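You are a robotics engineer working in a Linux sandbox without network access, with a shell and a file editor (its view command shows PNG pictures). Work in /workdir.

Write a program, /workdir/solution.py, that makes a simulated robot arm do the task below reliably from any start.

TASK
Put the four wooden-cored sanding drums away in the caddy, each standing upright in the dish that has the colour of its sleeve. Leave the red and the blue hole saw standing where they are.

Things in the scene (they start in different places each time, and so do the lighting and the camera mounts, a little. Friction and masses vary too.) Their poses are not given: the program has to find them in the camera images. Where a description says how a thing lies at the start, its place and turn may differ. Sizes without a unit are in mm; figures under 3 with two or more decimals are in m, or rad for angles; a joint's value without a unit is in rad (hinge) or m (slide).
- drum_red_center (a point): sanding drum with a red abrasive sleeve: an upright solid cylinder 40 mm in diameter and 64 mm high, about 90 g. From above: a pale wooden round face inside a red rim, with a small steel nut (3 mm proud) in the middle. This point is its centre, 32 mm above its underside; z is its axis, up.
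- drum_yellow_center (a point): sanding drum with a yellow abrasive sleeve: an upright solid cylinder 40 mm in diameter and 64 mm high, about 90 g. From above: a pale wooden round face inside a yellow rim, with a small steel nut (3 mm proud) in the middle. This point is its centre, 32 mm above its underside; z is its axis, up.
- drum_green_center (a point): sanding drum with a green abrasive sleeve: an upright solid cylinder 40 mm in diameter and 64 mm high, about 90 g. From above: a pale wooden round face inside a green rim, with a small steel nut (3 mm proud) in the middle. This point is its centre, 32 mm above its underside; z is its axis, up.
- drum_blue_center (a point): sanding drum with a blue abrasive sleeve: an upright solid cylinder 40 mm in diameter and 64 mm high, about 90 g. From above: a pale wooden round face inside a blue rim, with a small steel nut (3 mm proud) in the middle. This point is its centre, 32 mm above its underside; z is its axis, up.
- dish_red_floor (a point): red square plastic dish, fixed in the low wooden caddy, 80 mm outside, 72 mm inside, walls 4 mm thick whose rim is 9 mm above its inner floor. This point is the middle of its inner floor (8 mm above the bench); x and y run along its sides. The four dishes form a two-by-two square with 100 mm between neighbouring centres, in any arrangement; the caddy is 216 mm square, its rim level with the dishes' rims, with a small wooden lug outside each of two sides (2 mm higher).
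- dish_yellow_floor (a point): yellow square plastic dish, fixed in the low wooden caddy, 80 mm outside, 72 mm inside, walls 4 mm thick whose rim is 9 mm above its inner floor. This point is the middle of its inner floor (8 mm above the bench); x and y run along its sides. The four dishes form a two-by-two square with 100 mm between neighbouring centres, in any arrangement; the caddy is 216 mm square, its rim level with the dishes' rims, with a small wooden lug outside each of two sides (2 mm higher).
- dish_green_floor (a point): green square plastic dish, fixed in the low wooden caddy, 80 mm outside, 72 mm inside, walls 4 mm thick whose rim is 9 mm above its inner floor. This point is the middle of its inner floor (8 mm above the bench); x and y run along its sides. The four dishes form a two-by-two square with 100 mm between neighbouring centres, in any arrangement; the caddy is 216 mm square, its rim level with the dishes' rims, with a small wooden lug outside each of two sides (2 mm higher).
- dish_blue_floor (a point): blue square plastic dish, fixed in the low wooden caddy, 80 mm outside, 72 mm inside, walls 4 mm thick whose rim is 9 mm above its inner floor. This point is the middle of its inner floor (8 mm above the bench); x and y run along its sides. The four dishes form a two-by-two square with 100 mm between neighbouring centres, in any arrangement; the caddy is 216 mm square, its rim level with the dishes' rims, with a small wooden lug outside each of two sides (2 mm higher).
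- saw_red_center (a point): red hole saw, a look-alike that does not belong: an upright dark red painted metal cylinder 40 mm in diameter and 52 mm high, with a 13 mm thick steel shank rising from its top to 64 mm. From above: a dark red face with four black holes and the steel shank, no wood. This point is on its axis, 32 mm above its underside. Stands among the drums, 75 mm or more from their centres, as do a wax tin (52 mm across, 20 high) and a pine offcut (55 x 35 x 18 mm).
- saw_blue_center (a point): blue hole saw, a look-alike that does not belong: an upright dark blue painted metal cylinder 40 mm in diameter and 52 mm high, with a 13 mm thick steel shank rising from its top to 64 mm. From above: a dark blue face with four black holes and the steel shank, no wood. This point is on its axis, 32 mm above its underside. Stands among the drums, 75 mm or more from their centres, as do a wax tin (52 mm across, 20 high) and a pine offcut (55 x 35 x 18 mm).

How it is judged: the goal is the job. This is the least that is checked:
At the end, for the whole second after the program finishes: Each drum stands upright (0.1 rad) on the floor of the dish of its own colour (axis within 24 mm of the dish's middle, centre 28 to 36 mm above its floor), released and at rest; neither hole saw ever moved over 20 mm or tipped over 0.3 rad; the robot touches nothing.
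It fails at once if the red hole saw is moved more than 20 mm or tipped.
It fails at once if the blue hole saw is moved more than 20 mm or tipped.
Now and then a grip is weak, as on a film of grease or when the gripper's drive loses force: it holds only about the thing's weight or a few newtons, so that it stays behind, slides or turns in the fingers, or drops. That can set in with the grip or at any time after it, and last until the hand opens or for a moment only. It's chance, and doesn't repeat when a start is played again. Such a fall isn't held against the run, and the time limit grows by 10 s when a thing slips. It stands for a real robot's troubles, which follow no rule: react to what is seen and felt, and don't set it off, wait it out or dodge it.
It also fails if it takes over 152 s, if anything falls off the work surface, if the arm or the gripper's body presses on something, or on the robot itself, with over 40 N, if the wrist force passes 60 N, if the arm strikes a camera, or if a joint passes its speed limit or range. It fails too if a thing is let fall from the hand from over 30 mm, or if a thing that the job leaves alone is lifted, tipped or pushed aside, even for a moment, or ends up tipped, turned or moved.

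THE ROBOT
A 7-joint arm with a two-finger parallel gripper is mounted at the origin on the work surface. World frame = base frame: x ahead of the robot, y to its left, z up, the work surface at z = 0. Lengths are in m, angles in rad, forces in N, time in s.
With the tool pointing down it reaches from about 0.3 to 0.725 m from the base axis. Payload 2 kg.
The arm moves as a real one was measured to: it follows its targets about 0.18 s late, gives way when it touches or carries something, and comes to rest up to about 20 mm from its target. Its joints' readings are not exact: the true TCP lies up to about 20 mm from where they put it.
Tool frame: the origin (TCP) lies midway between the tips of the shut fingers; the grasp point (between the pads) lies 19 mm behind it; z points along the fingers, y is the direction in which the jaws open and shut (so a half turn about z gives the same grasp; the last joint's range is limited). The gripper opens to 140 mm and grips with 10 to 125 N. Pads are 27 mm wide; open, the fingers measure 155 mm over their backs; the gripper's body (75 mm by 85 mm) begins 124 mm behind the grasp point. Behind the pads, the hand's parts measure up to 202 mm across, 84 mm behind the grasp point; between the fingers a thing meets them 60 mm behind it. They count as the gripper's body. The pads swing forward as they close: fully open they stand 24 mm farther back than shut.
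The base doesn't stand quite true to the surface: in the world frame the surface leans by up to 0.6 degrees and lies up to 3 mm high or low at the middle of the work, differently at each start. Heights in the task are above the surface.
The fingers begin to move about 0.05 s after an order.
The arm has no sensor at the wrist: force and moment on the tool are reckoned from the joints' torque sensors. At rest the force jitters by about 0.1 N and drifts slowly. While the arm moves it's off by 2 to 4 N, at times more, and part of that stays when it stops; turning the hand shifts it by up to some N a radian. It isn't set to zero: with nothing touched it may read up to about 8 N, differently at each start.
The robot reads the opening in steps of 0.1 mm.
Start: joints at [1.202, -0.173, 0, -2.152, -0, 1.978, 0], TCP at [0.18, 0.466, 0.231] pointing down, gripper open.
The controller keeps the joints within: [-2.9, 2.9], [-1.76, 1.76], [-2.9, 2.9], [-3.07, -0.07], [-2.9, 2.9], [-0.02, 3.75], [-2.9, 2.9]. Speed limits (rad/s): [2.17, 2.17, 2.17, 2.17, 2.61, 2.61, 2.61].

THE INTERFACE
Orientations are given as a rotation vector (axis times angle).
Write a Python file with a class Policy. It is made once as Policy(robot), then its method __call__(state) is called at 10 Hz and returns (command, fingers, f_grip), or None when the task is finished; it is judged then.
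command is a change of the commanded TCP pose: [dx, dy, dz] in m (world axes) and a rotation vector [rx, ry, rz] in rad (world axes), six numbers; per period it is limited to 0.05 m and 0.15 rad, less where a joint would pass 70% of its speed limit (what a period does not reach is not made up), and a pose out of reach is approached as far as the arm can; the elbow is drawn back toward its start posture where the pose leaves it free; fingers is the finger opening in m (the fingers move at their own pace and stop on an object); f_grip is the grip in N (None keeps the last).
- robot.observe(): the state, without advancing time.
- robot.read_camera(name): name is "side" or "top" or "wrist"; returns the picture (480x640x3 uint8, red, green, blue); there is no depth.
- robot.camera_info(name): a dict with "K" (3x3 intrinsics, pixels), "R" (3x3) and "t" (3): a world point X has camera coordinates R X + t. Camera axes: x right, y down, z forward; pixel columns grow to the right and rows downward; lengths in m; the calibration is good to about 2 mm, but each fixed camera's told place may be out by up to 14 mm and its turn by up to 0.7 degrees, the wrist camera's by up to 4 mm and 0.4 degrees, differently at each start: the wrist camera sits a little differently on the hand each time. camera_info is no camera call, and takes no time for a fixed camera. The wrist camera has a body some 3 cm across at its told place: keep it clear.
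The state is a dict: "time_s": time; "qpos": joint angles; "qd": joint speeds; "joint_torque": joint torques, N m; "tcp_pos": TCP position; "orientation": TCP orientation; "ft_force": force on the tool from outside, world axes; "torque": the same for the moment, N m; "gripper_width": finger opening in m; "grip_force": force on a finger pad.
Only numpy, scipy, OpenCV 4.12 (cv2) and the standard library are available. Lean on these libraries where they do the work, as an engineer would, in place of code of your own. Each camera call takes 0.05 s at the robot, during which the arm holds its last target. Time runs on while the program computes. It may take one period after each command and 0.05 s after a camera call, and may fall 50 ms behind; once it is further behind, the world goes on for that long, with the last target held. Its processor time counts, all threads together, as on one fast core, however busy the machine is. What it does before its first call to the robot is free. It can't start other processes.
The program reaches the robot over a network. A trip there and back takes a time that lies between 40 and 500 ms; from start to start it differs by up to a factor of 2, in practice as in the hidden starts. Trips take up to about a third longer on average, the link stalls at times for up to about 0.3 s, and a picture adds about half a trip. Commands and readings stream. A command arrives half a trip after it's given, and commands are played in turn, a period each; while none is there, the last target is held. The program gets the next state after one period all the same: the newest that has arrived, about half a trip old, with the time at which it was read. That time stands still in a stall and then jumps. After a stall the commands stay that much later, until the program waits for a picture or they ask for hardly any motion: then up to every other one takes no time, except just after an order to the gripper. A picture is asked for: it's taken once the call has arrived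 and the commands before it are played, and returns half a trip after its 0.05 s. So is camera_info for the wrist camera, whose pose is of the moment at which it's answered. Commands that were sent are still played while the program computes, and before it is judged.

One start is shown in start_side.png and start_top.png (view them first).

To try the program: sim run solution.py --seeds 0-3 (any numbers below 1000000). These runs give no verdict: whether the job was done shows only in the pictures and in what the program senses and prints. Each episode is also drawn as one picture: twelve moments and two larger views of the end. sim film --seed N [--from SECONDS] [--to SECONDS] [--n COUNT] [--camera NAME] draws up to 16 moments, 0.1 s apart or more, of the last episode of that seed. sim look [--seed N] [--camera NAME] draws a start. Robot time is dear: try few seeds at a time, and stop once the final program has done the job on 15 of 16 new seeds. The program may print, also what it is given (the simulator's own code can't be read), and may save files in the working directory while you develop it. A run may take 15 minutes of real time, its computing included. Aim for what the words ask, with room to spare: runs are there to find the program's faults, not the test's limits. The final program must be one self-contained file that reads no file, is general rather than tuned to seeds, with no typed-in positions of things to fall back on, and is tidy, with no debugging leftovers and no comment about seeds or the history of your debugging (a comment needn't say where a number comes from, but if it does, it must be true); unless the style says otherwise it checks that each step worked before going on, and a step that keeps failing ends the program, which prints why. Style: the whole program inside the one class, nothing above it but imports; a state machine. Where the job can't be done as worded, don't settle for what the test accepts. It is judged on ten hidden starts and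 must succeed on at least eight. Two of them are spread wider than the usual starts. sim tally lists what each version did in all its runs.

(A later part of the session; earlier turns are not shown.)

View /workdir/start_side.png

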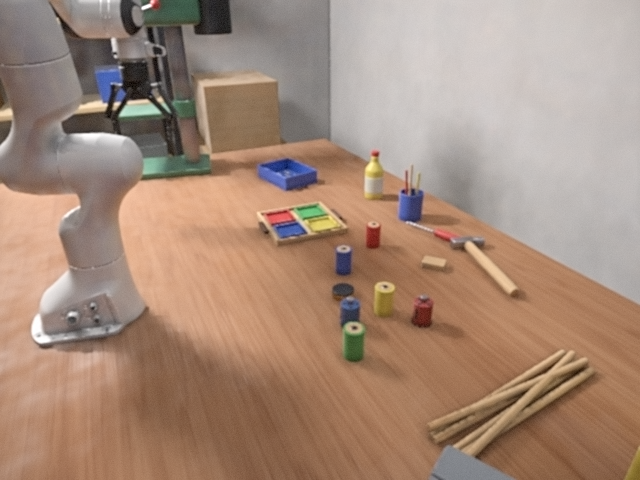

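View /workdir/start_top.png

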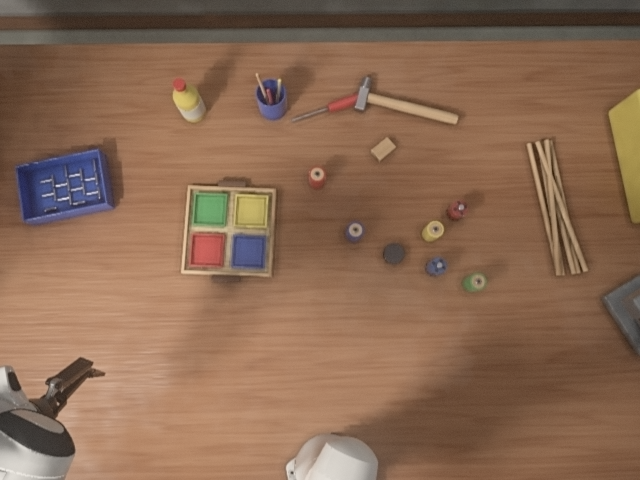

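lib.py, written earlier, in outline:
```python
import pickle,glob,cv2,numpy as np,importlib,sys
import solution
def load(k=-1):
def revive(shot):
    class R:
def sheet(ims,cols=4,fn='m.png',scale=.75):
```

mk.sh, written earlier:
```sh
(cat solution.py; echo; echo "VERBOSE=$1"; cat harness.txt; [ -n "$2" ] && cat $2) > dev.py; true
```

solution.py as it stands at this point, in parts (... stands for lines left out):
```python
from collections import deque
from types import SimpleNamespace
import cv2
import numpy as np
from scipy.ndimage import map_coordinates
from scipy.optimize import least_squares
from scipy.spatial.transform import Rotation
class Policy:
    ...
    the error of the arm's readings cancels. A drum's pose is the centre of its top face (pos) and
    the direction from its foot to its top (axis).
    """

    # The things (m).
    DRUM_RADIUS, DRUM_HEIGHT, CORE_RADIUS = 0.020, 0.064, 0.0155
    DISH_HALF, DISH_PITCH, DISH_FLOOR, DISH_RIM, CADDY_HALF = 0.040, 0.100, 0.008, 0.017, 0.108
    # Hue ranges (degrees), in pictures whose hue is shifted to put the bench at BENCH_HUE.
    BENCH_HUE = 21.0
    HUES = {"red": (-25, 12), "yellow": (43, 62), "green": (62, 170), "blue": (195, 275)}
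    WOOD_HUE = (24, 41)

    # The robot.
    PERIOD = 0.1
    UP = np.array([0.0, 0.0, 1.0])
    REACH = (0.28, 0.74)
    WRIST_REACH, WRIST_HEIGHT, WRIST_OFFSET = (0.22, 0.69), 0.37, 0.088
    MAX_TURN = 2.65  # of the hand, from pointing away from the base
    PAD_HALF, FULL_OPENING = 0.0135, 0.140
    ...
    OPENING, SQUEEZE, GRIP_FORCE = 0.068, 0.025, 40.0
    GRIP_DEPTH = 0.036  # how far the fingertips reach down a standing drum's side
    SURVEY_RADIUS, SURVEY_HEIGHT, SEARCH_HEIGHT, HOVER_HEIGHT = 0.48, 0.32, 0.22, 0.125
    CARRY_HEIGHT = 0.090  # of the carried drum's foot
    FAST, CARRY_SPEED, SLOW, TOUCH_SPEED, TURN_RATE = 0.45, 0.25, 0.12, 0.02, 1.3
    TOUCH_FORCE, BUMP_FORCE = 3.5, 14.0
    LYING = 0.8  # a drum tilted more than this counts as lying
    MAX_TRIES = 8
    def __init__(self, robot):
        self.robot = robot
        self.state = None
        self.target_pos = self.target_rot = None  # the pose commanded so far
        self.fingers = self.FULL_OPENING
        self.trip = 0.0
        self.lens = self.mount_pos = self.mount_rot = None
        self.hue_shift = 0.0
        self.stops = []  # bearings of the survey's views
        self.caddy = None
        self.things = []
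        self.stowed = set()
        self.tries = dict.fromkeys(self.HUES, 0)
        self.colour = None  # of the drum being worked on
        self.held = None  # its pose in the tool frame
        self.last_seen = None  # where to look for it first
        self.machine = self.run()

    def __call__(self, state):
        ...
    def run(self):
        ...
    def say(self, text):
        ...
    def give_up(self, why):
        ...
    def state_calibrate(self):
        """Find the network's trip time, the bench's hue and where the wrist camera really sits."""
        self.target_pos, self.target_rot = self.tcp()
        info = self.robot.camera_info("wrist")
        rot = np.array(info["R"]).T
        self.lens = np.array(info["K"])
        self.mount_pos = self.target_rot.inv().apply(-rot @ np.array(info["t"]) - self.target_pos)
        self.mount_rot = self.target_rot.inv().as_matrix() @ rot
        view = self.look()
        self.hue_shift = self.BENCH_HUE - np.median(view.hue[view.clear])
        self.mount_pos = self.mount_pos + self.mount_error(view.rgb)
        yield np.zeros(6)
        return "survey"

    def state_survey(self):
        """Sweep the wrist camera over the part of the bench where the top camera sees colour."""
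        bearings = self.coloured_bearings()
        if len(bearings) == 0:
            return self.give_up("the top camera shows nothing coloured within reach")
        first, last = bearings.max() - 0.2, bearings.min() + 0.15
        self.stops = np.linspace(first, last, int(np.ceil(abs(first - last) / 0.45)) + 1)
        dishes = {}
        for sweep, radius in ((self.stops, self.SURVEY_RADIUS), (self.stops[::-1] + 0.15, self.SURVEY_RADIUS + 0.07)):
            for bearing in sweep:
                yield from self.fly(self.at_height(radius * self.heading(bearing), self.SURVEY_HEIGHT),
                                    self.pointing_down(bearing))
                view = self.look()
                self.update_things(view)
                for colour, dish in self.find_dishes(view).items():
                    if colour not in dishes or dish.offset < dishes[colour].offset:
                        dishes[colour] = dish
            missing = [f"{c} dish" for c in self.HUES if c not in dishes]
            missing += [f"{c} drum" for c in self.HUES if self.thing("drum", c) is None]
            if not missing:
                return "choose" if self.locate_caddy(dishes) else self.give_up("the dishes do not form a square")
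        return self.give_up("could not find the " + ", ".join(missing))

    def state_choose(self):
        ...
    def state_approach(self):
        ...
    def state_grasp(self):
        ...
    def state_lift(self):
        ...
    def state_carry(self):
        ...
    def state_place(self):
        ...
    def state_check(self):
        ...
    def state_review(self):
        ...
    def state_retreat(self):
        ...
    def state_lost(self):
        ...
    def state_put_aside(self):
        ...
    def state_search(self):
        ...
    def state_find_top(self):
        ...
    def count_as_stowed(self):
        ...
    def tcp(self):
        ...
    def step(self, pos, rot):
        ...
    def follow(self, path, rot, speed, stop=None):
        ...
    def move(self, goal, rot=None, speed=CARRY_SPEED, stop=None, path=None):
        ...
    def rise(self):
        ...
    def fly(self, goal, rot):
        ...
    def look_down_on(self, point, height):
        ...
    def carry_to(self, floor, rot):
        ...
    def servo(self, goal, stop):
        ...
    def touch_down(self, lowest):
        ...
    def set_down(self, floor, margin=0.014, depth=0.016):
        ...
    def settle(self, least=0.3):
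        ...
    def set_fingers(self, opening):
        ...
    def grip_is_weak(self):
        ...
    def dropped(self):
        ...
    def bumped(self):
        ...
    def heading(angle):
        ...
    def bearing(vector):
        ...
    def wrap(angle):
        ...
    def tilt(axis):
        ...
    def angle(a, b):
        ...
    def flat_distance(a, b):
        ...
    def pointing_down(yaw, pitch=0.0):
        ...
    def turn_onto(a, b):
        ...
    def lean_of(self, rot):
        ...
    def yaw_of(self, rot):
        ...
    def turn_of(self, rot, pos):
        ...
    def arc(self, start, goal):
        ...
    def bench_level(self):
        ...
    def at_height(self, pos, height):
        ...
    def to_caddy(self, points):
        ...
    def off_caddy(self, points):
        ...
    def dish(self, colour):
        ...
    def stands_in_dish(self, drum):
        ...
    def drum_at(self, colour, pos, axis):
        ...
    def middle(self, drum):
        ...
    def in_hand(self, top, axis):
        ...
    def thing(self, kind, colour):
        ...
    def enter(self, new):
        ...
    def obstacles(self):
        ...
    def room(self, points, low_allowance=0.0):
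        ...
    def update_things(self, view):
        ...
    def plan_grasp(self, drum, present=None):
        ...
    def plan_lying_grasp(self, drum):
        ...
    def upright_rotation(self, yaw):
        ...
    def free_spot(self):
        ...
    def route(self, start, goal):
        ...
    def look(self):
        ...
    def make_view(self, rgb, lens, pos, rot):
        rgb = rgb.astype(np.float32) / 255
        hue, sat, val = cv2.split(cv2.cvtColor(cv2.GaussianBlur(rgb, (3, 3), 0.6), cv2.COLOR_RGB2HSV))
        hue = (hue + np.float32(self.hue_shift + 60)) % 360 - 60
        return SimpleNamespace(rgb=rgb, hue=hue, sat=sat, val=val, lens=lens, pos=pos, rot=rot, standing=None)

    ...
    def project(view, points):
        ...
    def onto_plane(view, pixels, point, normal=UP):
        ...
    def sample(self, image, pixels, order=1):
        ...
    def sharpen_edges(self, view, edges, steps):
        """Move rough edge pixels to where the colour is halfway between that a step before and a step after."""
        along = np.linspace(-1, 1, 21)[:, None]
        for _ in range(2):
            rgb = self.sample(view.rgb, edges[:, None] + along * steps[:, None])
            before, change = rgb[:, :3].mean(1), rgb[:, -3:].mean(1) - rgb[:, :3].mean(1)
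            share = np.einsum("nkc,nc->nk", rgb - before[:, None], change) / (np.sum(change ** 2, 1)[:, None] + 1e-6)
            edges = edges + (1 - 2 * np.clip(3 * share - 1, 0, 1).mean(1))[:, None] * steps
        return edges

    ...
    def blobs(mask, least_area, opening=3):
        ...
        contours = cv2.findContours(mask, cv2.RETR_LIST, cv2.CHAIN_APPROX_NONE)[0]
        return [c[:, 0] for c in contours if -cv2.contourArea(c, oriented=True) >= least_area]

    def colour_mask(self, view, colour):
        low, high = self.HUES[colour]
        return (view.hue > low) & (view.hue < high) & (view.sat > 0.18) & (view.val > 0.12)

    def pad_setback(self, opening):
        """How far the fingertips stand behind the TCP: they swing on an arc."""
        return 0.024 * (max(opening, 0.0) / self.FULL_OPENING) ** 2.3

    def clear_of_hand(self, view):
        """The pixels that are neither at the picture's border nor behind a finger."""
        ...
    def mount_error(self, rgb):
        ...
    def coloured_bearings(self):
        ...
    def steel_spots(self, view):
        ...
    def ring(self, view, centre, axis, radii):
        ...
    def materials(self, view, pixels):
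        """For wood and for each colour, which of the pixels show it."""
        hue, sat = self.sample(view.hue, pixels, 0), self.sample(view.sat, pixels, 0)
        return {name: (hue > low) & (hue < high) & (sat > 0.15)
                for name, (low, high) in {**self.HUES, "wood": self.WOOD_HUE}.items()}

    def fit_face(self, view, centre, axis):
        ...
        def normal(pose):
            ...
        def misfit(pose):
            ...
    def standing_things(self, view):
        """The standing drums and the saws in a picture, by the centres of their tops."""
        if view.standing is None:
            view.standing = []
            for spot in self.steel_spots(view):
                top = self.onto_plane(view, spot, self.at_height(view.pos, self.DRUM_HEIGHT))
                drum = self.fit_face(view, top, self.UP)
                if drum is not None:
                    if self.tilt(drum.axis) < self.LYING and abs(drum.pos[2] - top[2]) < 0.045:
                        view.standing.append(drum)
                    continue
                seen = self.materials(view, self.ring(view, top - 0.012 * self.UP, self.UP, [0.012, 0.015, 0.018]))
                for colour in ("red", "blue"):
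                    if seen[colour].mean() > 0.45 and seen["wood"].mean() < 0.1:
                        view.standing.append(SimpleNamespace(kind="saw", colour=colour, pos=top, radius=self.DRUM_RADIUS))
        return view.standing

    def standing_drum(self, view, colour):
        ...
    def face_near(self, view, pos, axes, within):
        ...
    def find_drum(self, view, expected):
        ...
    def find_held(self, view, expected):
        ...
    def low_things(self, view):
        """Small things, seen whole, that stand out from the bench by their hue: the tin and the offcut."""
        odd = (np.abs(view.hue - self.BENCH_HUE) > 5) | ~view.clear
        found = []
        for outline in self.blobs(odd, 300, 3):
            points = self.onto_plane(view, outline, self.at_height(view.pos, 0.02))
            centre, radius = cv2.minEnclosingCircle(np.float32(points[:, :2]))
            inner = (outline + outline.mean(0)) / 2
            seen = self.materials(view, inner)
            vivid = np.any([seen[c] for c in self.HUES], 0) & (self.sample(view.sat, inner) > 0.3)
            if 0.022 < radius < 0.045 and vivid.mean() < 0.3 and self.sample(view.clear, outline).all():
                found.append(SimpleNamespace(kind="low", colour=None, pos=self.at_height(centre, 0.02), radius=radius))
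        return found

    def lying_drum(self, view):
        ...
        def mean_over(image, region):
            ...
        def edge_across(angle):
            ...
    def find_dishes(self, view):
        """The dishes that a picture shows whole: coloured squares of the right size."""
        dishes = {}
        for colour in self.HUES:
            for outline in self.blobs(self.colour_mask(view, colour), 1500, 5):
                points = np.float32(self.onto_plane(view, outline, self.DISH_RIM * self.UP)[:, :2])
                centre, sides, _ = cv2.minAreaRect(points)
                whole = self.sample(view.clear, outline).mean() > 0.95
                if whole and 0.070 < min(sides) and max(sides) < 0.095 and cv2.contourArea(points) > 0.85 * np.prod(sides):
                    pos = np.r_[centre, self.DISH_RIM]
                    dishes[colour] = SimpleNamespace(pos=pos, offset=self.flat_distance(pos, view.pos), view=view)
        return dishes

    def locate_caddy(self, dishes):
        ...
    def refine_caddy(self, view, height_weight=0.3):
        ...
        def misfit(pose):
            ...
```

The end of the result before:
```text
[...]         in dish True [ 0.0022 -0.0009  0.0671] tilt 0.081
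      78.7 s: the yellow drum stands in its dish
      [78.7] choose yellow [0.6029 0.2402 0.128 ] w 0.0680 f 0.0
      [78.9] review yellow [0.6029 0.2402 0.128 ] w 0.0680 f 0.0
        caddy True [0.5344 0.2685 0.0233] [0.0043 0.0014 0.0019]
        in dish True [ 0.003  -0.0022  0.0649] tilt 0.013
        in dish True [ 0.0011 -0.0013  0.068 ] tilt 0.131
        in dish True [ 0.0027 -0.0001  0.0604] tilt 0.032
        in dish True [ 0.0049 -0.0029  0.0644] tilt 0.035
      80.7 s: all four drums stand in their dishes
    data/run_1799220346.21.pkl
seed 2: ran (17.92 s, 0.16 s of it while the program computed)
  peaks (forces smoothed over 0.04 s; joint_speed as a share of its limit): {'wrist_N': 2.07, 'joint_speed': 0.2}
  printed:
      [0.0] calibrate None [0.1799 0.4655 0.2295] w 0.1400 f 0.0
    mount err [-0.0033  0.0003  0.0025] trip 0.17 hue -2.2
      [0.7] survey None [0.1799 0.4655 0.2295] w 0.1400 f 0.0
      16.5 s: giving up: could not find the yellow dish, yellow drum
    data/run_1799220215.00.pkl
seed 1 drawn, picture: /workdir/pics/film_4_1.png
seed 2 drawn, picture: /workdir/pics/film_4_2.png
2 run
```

```bash
cd /workdir; cat > an7.py <<'E'
from lib import *
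T=[]
for k,i in (('0215',1),('0215',3),('0346',-1)):
    log,sh=load(k); p,v=revive(sh[i]); T.append(sh[i]['rgb'][...,::-1])
    T.append(cv2.applyColorMap(np.uint8(np.clip((v.hue-10)*5,0,255)),cv2.COLORMAP_TURBO))
    h=v.hue[(v.hue>26)&(v.hue<70)&v.clear]; print(np.histogram(h,np.arange(26,70,2))[0])
sheet(T[::2]+T[1::2],3,scale=1)
E
python3 an7.py
```

View /workdir/m.png

```text
[5053 3134 1598  895  628  412  476 1794 3742   41   48   59   37   37   25   20   17   20   55   30   30]
[3524 1173  536  361  349  466  528 4619   43   37   27   36   36   27   29   28   33   27   26   38   36]
[2888 5398 6923 3882 4304 3714 1794 1294  771  654  652  988 2807 3638   65   67   57   54   53   56   58]
```

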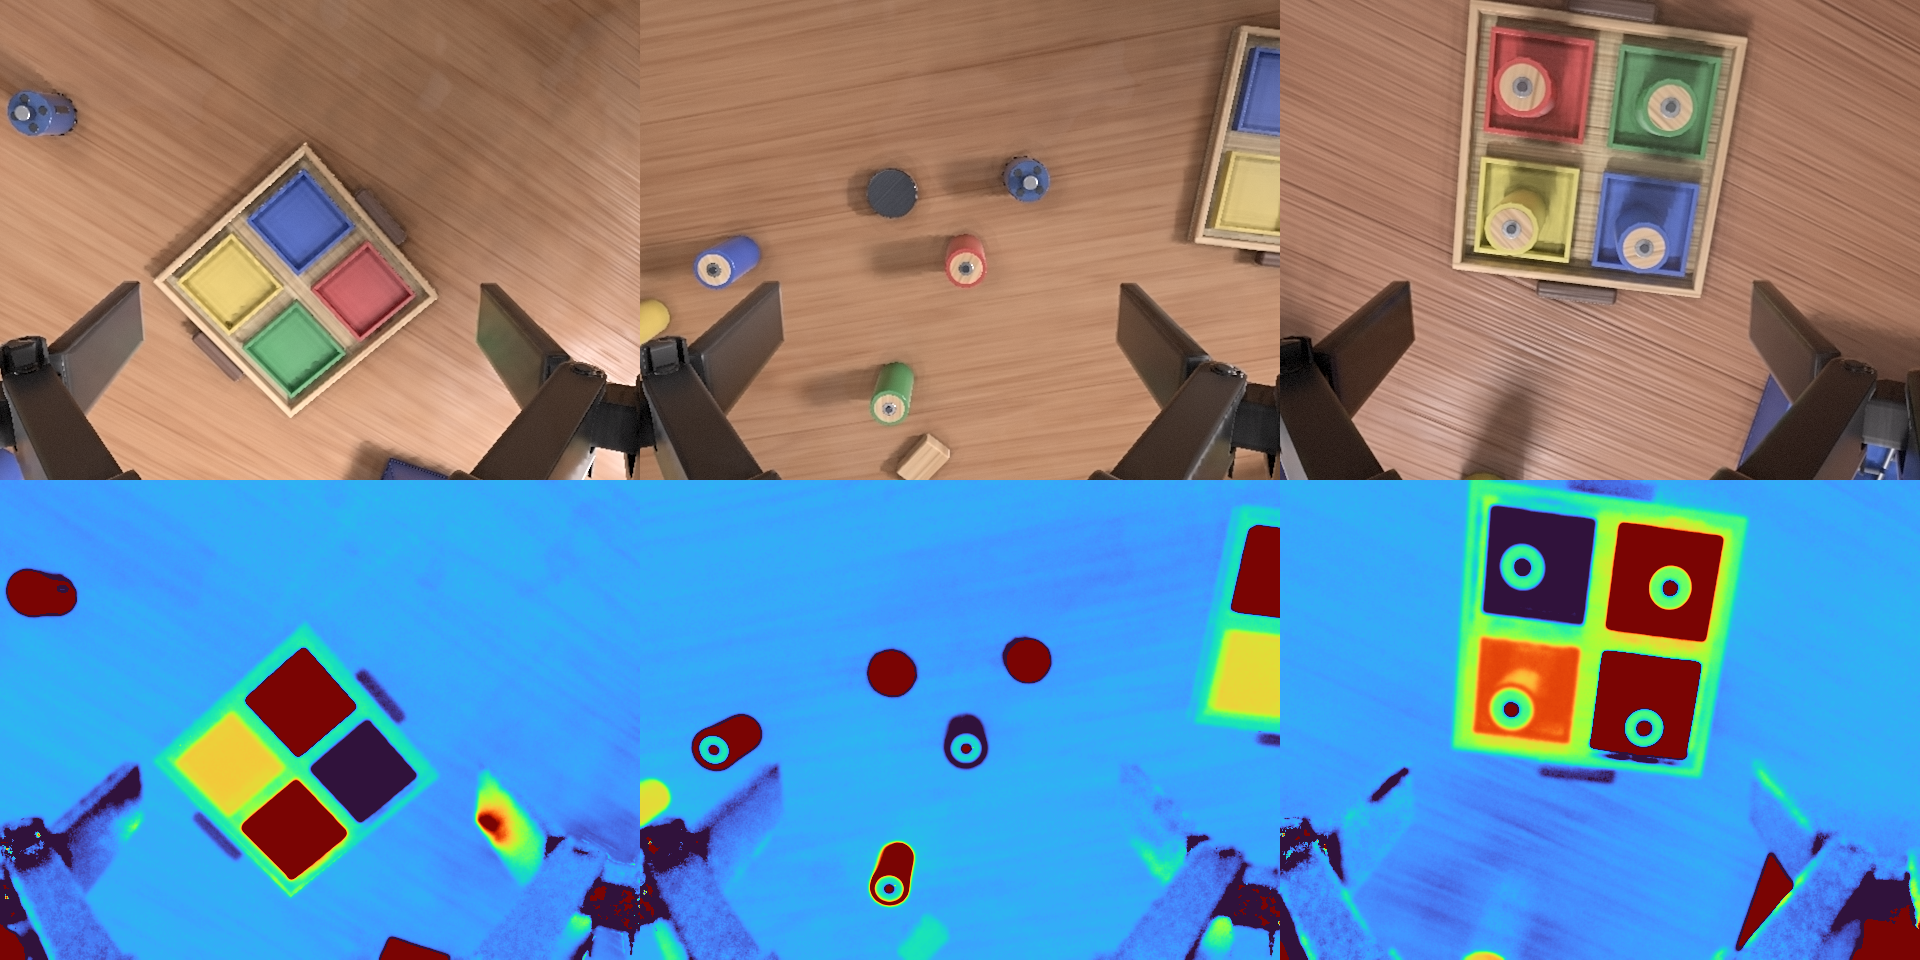

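```bash
cd /workdir; cat > an8.py <<'E'
from lib import *
for i in list(range(1,7))+list(range(21,27)):
    im=cv2.imread(f'pics/look_{i}.png')[140:330,130:530]
    h,s,v=cv2.split(cv2.cvtColor(im.astype(np.float32)/255,cv2.COLOR_BGR2HSV)); h=(h+60)%360-60
    o=[np.median(h)]
    for lo,hi in((-40,12),(39,70),(70,180),(180,290)):
        m=cv2.erode(((h>lo)&(h<hi)&(s>.2)).astype(np.uint8),np.ones((9,9)))>0
        o+=[np.median(h[m]),np.median(s[m])*100]
    print(i,np.round(o))
base=solution.Policy.sharpen_edges
def mk(mode):
    def f(self,view,edges,steps):
        import copy
        v=copy.copy(view); r=view.rgb
        if mode=='chroma': v.rgb=r/(r.sum(-1,keepdims=True)+1e-3)
        if mode=='log': v.rgb=np.log(r+.03)
        if mode=='mix': l=np.log(r+.03); v.rgb=l-0.75*l.mean(-1,keepdims=True)
        if mode=='gb': v.rgb=np.stack([(r[...,1]-r[...,2])/(r[...,0]+r[...,1]-2*r[...,2]+1e-3)]*3,-1) if self.colour=='yellow' else r/(r.sum(-1,keepdims=True)+1e-3)
        return base(self,v,edges,steps)
    return f
log,sh=load('0346')
for mode in('rgb','chroma','mix','gb'):
    solution.Policy.sharpen_edges=mk(mode); R={}
    for s in sh:
        p,v=revive(s)
        if s['name'] in('lift','place'):
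            h=p.find_held(v,p.in_hand([0,0,-.036],[0,0,-1])); R.setdefault(p.colour+'H',[]).append((h.top[2],h.axis[0]))
        elif s['name']=='approach':
            d=p.standing_drum(v,p.colour); R.setdefault(p.colour,[]).append((d.pos[2],*d.axis[:2]))
        elif s['name'] in('check','review'):
            for c in p.HUES:
                p.colour=c; v.standing=None; d=p.standing_drum(v,c)
                if d: R.setdefault(c+'D',[]).append((d.pos[2],*d.axis[:2]))
    print(mode)
    for k in sorted(R): print('  ',k,np.round(R[k],3).tolist())
E
python3 an8.py
```

```text
1 [ 24.   2.  56.  53.  44. 125.  36. 223.  51.]
2 [ 26.   2.  50.  45.  48. 126.  35. 227.  50.]
3 [ 26.   2.  54.  43.  47. 126.  36. 225.  43.]
4 [ 24.   2.  54.  45.  47. 126.  35. 223.  48.]
5 [ 26.   2.  53.  46.  46. 129.  39. 224.  51.]
6 [ 26.   3.  56.  47.  49. 121.  34. 228.  46.]
21 [ 24.   1.  53.  47.  45. 127.  34. 227.  45.]
22 [ 25.   2.  55.  50.  46. 125.  36. 226.  43.]
23 [ 25.   3.  51.  42.  47. 125.  35. 225.  45.]
24 [ 24.   3.  55.  54.  45. 118.  31. 228.  41.]
25 [ 26.   3.  52.  54.  42. 126.  34. 224.  47.]
26 [ 25.   2.  50.  52.  45. 128.  36. 225.  49.]
rgb
   blue [[0.07, -0.024, 0.017], [0.069, -0.018, 0.021]]
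   blueD [[0.079, -0.023, 0.007], [0.079, -0.024, 0.009], [0.076, -0.034, 0.001], [0.079, -0.035, 0.004]]
   blueH [[-0.035, -0.042], [-0.035, -0.039]]
   green [[0.069, -0.024, 0.026], [0.069, -0.019, 0.018]]
   greenD [[0.079, -0.011, 0.011], [0.076, -0.015, -0.005], [0.075, -0.022, -0.011]]
   greenH [[-0.033, -0.062], [-0.033, -0.05]]
   red [[0.071, -0.023, 0.017], [0.071, -0.023, 0.021]]
   redD [[0.08, -0.019, -0.01], [0.077, 0.008, 0.021], [0.079, -0.013, -0.002]]
   redH [[-0.033, -0.062], [-0.033, -0.044]]
   yellow [[0.071, 0.094, -0.015], [0.07, 0.085, -0.025]]
   yellowD [[0.079, 0.076, -0.027], [0.083, 0.089, -0.122]]
   yellowH [[-0.029, -0.047], [-0.029, -0.006]]
chroma
   blue [[0.072, -0.028, 0.021], [0.071, -0.027, 0.022]]
   blueD [[0.081, -0.031, 0.018], [0.08, -0.025, 0.006], [0.078, -0.042, -0.001], [0.083, -0.027, -0.001]]
   blueH [[-0.038, -0.031], [-0.037, -0.04]]
   green [[0.073, -0.019, 0.026], [0.073, -0.02, 0.024]]
   greenD [[0.083, -0.02, 0.013], [0.08, -0.03, -0.012], [0.08, -0.031, -0.037]]
   greenH [[-0.037, -0.043], [-0.037, -0.032]]
   red [[0.073, -0.027, 0.025], [0.072, -0.032, 0.025]]
   redD [[0.081, -0.027, -0.004], [0.079, 0.002, 0.023], [0.081, -0.023, 0.021]]
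   redH [[-0.035, -0.053], [-0.036, -0.035]]
   yellow [[0.066, -0.002, 0.004], [0.068, 0.008, 0.019]]
   yellowD [[0.076, -0.021, -0.005], [0.072, -0.039, -0.017]]
   yellowH [[-0.033, -0.039], [-0.034, -0.016]]
mix
   blue [[0.071, -0.028, 0.021], [0.071, -0.025, 0.022]]
   blueD [[0.08, -0.03, 0.017], [0.08, -0.024, 0.007], [0.077, -0.04, 0.001], [0.082, -0.027, 0.0]]
   blueH [[-0.037, -0.036], [-0.036, -0.04]]
   green [[0.072, -0.021, 0.024], [0.072, -0.019, 0.018]]
   greenD [[0.082, -0.021, 0.011], [0.079, -0.024, -0.004], [0.079, -0.005, -0.019]]
   greenH [[-0.036, -0.056], [-0.036, -0.045]]
   red [[0.073, -0.026, 0.024], [0.072, -0.03, 0.024]]
   redD [[0.081, -0.025, -0.004], [0.078, 0.003, 0.023], [0.081, -0.023, 0.017]]
   redH [[-0.035, -0.055], [-0.035, -0.037]]
   yellow [[0.067, 0.002, -0.001], [0.068, 0.013, 0.011]]
   yellowD [[0.076, -0.014, -0.008], [0.073, -0.027, -0.025]]
   yellowH [[-0.033, -0.043], [-0.033, -0.021]]
gb
   blue [[0.072, -0.028, 0.021], [0.071, -0.027, 0.022]]
   blueD [[0.081, -0.031, 0.018], [0.08, -0.025, 0.006], [0.078, -0.042, -0.001], [0.083, -0.027, -0.001]]
   blueH [[-0.038, -0.031], [-0.037, -0.04]]
   green [[0.073, -0.019, 0.026], [0.073, -0.02, 0.024]]
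   greenD [[0.083, -0.02, 0.013], [0.08, -0.03, -0.012], [0.08, -0.031, -0.037]]
   greenH [[-0.037, -0.043], [-0.037, -0.032]]
   red [[0.073, -0.027, 0.025], [0.072, -0.032, 0.025]]
   redD [[0.081, -0.027, -0.004], [0.079, 0.002, 0.023], [0.081, -0.023, 0.021]]
   redH [[-0.035, -0.053], [-0.036, -0.035]]
   yellow [[0.061, -0.011, 0.026], [0.063, -0.021, 0.028]]
   yellowD [[0.071, -0.039, 0.008], [0.067, -0.035, 0.007]]
   yellowH [[-0.031, -0.044], [-0.031, -0.032]]
```

```bash
cd /workdir; cat > ed.py <<'E'
def edit(*pairs, fn='solution.py'):
    s=open(fn).read()
    for a,b in pairs:
        assert s.count(a)==1,(s.count(a),a)
        s=s.replace(a,b)
    open(fn,'w').write(s)
E
python3 - <<'E'
from ed import edit
edit(
('''    # Hue ranges (degrees), in pictures whose hue is shifted to put the bench at BENCH_HUE.
    BENCH_HUE = 21.0
    HUES = {"red": (-25, 12), "yellow": (43, 62), "green": (62, 170), "blue": (195, 275)}
    WOOD_HUE = (24, 41)
''','''    COLOURS = ("red", "yellow", "green", "blue")
'''),
('''        self.hue_shift = 0.0
''','''        # Hue ranges in degrees; the border between wood and yellow is set anew from the yellow dish.
        self.hues = {"red": (-25, 12), "wood": (22, 39), "yellow": (39, 70), "green": (70, 170), "blue": (195, 275)}
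'''),
('''        self.hue_shift = self.BENCH_HUE - np.median(view.hue[view.clear])
''',''),
("Find the network's trip time, the bench's hue and where the wrist camera really sits.","Find where the wrist camera really sits on the hand."),
('''        dishes = {}
        for sweep, radius''','''        views = []
        for sweep, radius'''),
('''                view = self.look()
                self.update_things(view)
                for colour, dish''','''                views.append(self.look())
            self.learn_yellow(views)
            dishes = {}
            for view in views:
                self.update_things(view)
                for colour, dish'''),
("(hue + np.float32(self.hue_shift + 60)) % 360 - 60","(hue + 60) % 360 - 60"),
("low, high = self.HUES[colour]","low, high = self.hues[colour]"),
('''        return {name: (hue > low) & (hue < high) & (sat > 0.15)
                for name, (low, high) in {**self.HUES, "wood": self.WOOD_HUE}.items()}''','''        return {name: (hue > low) & (hue < high) & (sat > 0.15) for name, (low, high) in self.hues.items()}'''),
("np.abs(view.hue - self.BENCH_HUE) > 5","np.abs(view.hue - np.median(view.hue[::4, ::4])) > 4.5"),
('seen["wood"].mean() < 0.1','seen["wood"][:, 0].mean() < 0.25'),
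('''            before, change = rgb''','''            rgb /= rgb.sum(-1, keepdims=True) + 1e-3  # so that shadows do not count
            before, change = rgb'''),
('''    def pad_setback(''','''    def learn_yellow(self, views):
        """Put the border between wood and yellow according to the hue of the one large yellow patch."""
        patches = [v.hue[cv2.erode(np.uint8((v.hue > 35) & (v.hue < 70) & (v.sat > 0.28) & v.clear), np.ones((35, 35))) > 0]
                   for v in views]
        yellow = np.concatenate(patches)
        if len(yellow) > 100:
            border = 0.38 * 30 + 0.62 * np.median(yellow)  # wood's hue is about 30
            self.hues["wood"] = (self.hues["wood"][0], border)
            self.hues["yellow"] = (border, self.hues["yellow"][1])

    def pad_setback('''),
)
s=open('solution.py').read().replace('self.HUES','self.COLOURS'); open('solution.py','w').write(s)
edit(("hue_shift caddy","hues caddy"),(", 'hue %.1f'%s.hue_shift",""),("        if VERBOSE and not s.stowed:\n","        if not s.stowed: print('    yellow',s.hues['yellow'][0],[t.kind[0] for t in s.things],'level %.3f'%s.bench_level())\n        if VERBOSE and not s.stowed:\n"),fn='harness.txt')
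E
sh mk.sh 0; sim run dev.py --seeds 2-7
```

```text
seed 2: ran (110.98 s, 0.55 s of it while the program computed)
  peaks (forces smoothed over 0.04 s; joint_speed as a share of its limit): {'wrist_N': 6.79, 'joint_speed': 0.64}
  printed:
    mount err [-0.0033  0.0003  0.0025] trip 0.17
        yellow 38.88393 ['l', 'l', 'l', 'l', 'd', 's', 's', 'd', 'd', 'd'] level 0.021
        touch: 0.0129 above lowest, df 6.8
        in dish True [ 0.0053 -0.0033  0.0665] tilt 0.022
      31.0 s: the red drum stands in its dish
        touch: 0.0205 above lowest, df 6.3
        in dish True [ 0.0028 -0.0022  0.07  ] tilt 0.025
      52.5 s: the green drum stands in its dish
        held None
      62.7 s: the blue drum slipped out of the fingers
        caddy False [0.5058 0.2986 0.0259] [0. 0. 0.]
        in dish False [ 0.0588 -0.5848  0.0558] tilt 0.029
        touch: 0.0123 above lowest, df 5.9
        in dish True [ 0.0024 -0.003   0.0605] tilt 0.045
      83.8 s: the blue drum stands in its dish
        touch: 0.0134 above lowest, df 4.6
        in dish True [ 0.0048 -0.0043  0.0617] tilt 0.026
     107.0 s: the yellow drum stands in its dish
        in dish True [ 0.0062 -0.0031  0.0625] tilt 0.077
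        in dish True [ 0.005  -0.005   0.0562] tilt 0.054
        in dish True [ 0.0018 -0.0039  0.0699] tilt 0.036
        in dish True [ 0.0017 -0.0025  0.0645] tilt 0.048
     109.5 s: all four drums stand in their dishes
    data/run_1799220733.88.pkl
seed 3: ran (91.15 s, 0.51 s of it while the program computed)
  peaks (forces smoothed over 0.04 s; joint_speed as a share of its limit): {'wrist_N': 8.6, 'joint_speed': 0.69}
  printed:
    mount err [-0.0003 -0.0005  0.0048] trip 0.14
        yellow 36.56582 ['l', 'l', 'd', 's', 'd', 'l', 'd', 's', 'd', 'l'] level 0.009
        touch: 0.0067 above lowest, df 5.4
        in dish True [0.0026 0.0019 0.0562] tilt 0.069
      24.9 s: the blue drum stands in its dish
        touch: 0.0174 above lowest, df 8.3
        in dish True [ 0.0049 -0.0047  0.0678] tilt 0.049
      44.3 s: the green drum stands in its dish
        touch: 0.0196 above lowest, df 5.2
        in dish True [-0.0007 -0.0027  0.0701] tilt 0.048
      62.9 s: the red drum stands in its dish
        touch: 0.0102 above lowest, df 7.3
        in dish True [ 0.0018 -0.0024  0.0579] tilt 0.037
      83.7 s: the yellow drum stands in its dish
        in dish True [-0.0017 -0.0027  0.0711] tilt 0.074
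        in dish True [ 0.0006 -0.0026  0.056 ] tilt 0.025
        in dish True [ 0.0046 -0.0051  0.0701] tilt 0.037
        in dish False [0.0015 0.003  0.064 ] tilt 0.250
        in dish True [0.001  0.0032 0.0661] tilt 0.044
      88.0 s: the blue drum stands in its dish
        in dish True [-0.0016 -0.0027  0.0712] tilt 0.063
        in dish True [ 0.0005 -0.0027  0.056 ] tilt 0.017
        in dish True [ 0.0045 -0.0052  0.0707] tilt 0.033
        in dish True [0.0015 0.0031 0.0641] tilt 0.096
      89.7 s: all four drums stand in their dishes
    data/run_1799220653.99.pkl
seed 4: ran (111.22 s, 0.77 s of it while the program computed)
  peaks (forces smoothed over 0.04 s; joint_speed as a share of its limit): {'wrist_N': 6.81, 'joint_speed': 0.4}
  printed:
    mount err [ 0.0003 -0.0005 -0.0003] trip 0.11
        yellow 38.26413 ['l', 'l', 'l', 'l', 'd', 'd', 's', 'd', 'd', 'l', 'l', 's'] level 0.014
        touch: 0.0153 above lowest, df 5.9
        in dish True [ 0.0048 -0.0052  0.0641] tilt 0.020
      32.5 s: the red drum stands in its dish
        touch: 0.0116 above lowest, df 7.8
        in dish True [ 0.0026 -0.0046  0.0576] tilt 0.041
      51.9 s: the yellow drum stands in its dish
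      61.0 s: the blue drum is slipping; setting it back down
        touch: 0.0054 above lowest, df 2.9
        touch: 0.0150 above lowest, df 5.4
        in dish True [0.0008 0.0019 0.0676] tilt 0.045
      84.5 s: the blue drum stands in its dish
        touch: 0.0203 above lowest, df 6.3
        in dish True [-0.0012 -0.0023  0.0692] tilt 0.054
     104.3 s: the green drum stands in its dish
        in dish True [ 0.0054 -0.0048  0.0644] tilt 0.044
        in dish True [ 0.001  -0.0048  0.0573] tilt 0.058
        in dish False [-0.0021 -0.0027  0.0713] tilt 0.444
        in dish True [-0.0017 -0.0034  0.0721] tilt 0.049
     108.0 s: the green drum stands in its dish
        in dish True [ 0.0055 -0.005   0.0637] tilt 0.039
        in dish True [ 0.0012 -0.005   0.0566] tilt 0.087
        in dish True [-0.0016 -0.0029  0.0705] tilt 0.073
        in dish True [0.0007 0.0002 0.0686] tilt 0.042
     109.7 s: all four drums stand in their dishes
    data/run_1799220725.95.pkl
seed 5: ran (86.14 s, 0.65 s of it while the program computed)
  peaks (forces smoothed over 0.04 s; joint_speed as a share of its limit): {'wrist_N': 6.03, 'joint_speed': 0.37}
  printed:
    mount err [0.0025 0.0005 0.0015] trip 0.20
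        yellow 38.105854 ['l', 'l', 's', 'l', 'l', 'd', 'd', 'd', 's', 'd'] level 0.022
      13.7 s: no firm grip on the yellow drum
        touch: 0.0055 above lowest, df 3.4
        in dish True [ 0.0016 -0.0035  0.0549] tilt 0.012
      31.2 s: the yellow drum stands in its dish
        touch: 0.0204 above lowest, df 6.9
        in dish True [ 0.002  -0.0037  0.0694] tilt 0.031
      48.3 s: the red drum stands in its dish
        touch: 0.0167 above lowest, df 7.0
        in dish True [ 0.0023 -0.0026  0.0606] tilt 0.036
      65.6 s: the green drum stands in its dish
        touch: 0.0156 above lowest, df 5.1
        in dish True [ 0.0044 -0.006   0.0664] tilt 0.026
      82.7 s: the blue drum stands in its dish
        in dish True [ 0.0024 -0.0051  0.0694] tilt 0.029
        in dish True [ 0.0014 -0.0009  0.0544] tilt 0.083
        in dish True [ 0.002  -0.0024  0.0663] tilt 0.050
        in dish True [ 0.0034 -0.0054  0.0687] tilt 0.032
      84.6 s: all four drums stand in their dishes
    data/run_1799220648.34.pkl
seed 6: ran (109.84 s, 0.52 s of it while the program computed)
  peaks (forces smoothed over 0.04 s; joint_speed as a share of its limit): {'wrist_N': 6.46, 'joint_speed': 0.4}
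  printed:
    mount err [-0.0005  0.0005  0.0065] trip 0.13
        yellow 40.07862 ['l', 'l', 'd', 'l', 'd', 'd', 's', 's', 'd'] level 0.017
        touch: 0.0156 above lowest, df 3.4
        in dish True [ 0.0041 -0.0056  0.0646] tilt 0.041
      26.2 s: the red drum stands in its dish
      33.7 s: the blue drum is slipping; setting it back down
        touch: 0.0035 above lowest, df 2.0
        touch: 0.0140 above lowest, df 6.8
        in dish True [ 0.002  -0.0046  0.0633] tilt 0.027
      55.6 s: the blue drum stands in its dish
      63.7 s: the yellow drum is slipping; setting it back down
        touch: 0.0070 above lowest, df 2.1
        touch: 0.0147 above lowest, df 6.2
        in dish True [ 0.0021 -0.0017  0.0609] tilt 0.064
      86.7 s: the yellow drum stands in its dish
        touch: 0.0193 above lowest, df 6.4
        in dish True [ 0.0016 -0.0012  0.0704] tilt 0.033
     106.2 s: the green drum stands in its dish
        in dish True [ 0.0049 -0.0055  0.0657] tilt 0.028
        in dish True [ 0.0029 -0.001   0.0617] tilt 0.085
        in dish True [ 0.0009 -0.0019  0.0711] tilt 0.042
        in dish True [ 0.0028 -0.0044  0.0665] tilt 0.061
     108.4 s: all four drums stand in their dishes
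    data/run_1799220947.50.pkl
seed 7: ran (88.2 s, 0.44 s of it while the program computed)
  peaks (forces smoothed over 0.04 s; joint_speed as a share of its limit): {'wrist_N': 7.02, 'joint_speed': 0.47}
  printed:
    mount err [-0.0008 -0.0013  0.004 ] trip 0.13
        yellow 40.60574 ['l', 'd', 'd', 'l', 'd', 's', 'd', 's', 'l'] level 0.026
        touch: 0.0106 above lowest, df 6.8
        in dish True [ 0.0006 -0.0016  0.0604] tilt 0.081
      26.0 s: the red drum stands in its dish
        touch: 0.0103 above lowest, df 2.9
        in dish True [ 0.0035 -0.0033  0.0575] tilt 0.062
      44.2 s: the blue drum stands in its dish
        touch: 0.0129 above lowest, df 5.7
        in dish True [ 0.0033 -0.0053  0.0568] tilt 0.044
      64.5 s: the yellow drum stands in its dish
        touch: 0.0193 above lowest, df 4.0
        in dish True [0.0011 0.0007 0.0682] tilt 0.052
      84.3 s: the green drum stands in its dish
        in dish True [ 0.0006 -0.0013  0.0631] tilt 0.054
        in dish True [ 0.0037 -0.0068  0.0531] tilt 0.094
        in dish True [ 0.0011 -0.0009  0.0688] tilt 0.054
        in dish True [ 0.0017 -0.0028  0.0625] tilt 0.011
      86.7 s: all four drums stand in their dishes
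    data/run_1799220869.35.pkl
seed 2 drawn, picture: /workdir/pics/film_10_2.png
seed 3 drawn, picture: /workdir/pics/film_10_3.png
seed 4 drawn, picture: /workdir/pics/film_10_4.png
seed 5 drawn, picture: /workdir/pics/film_10_5.png
seed 6 drawn, picture: /workdir/pics/film_10_6.png
seed 7 drawn, picture: /workdir/pics/film_10_7.png
6 run
```

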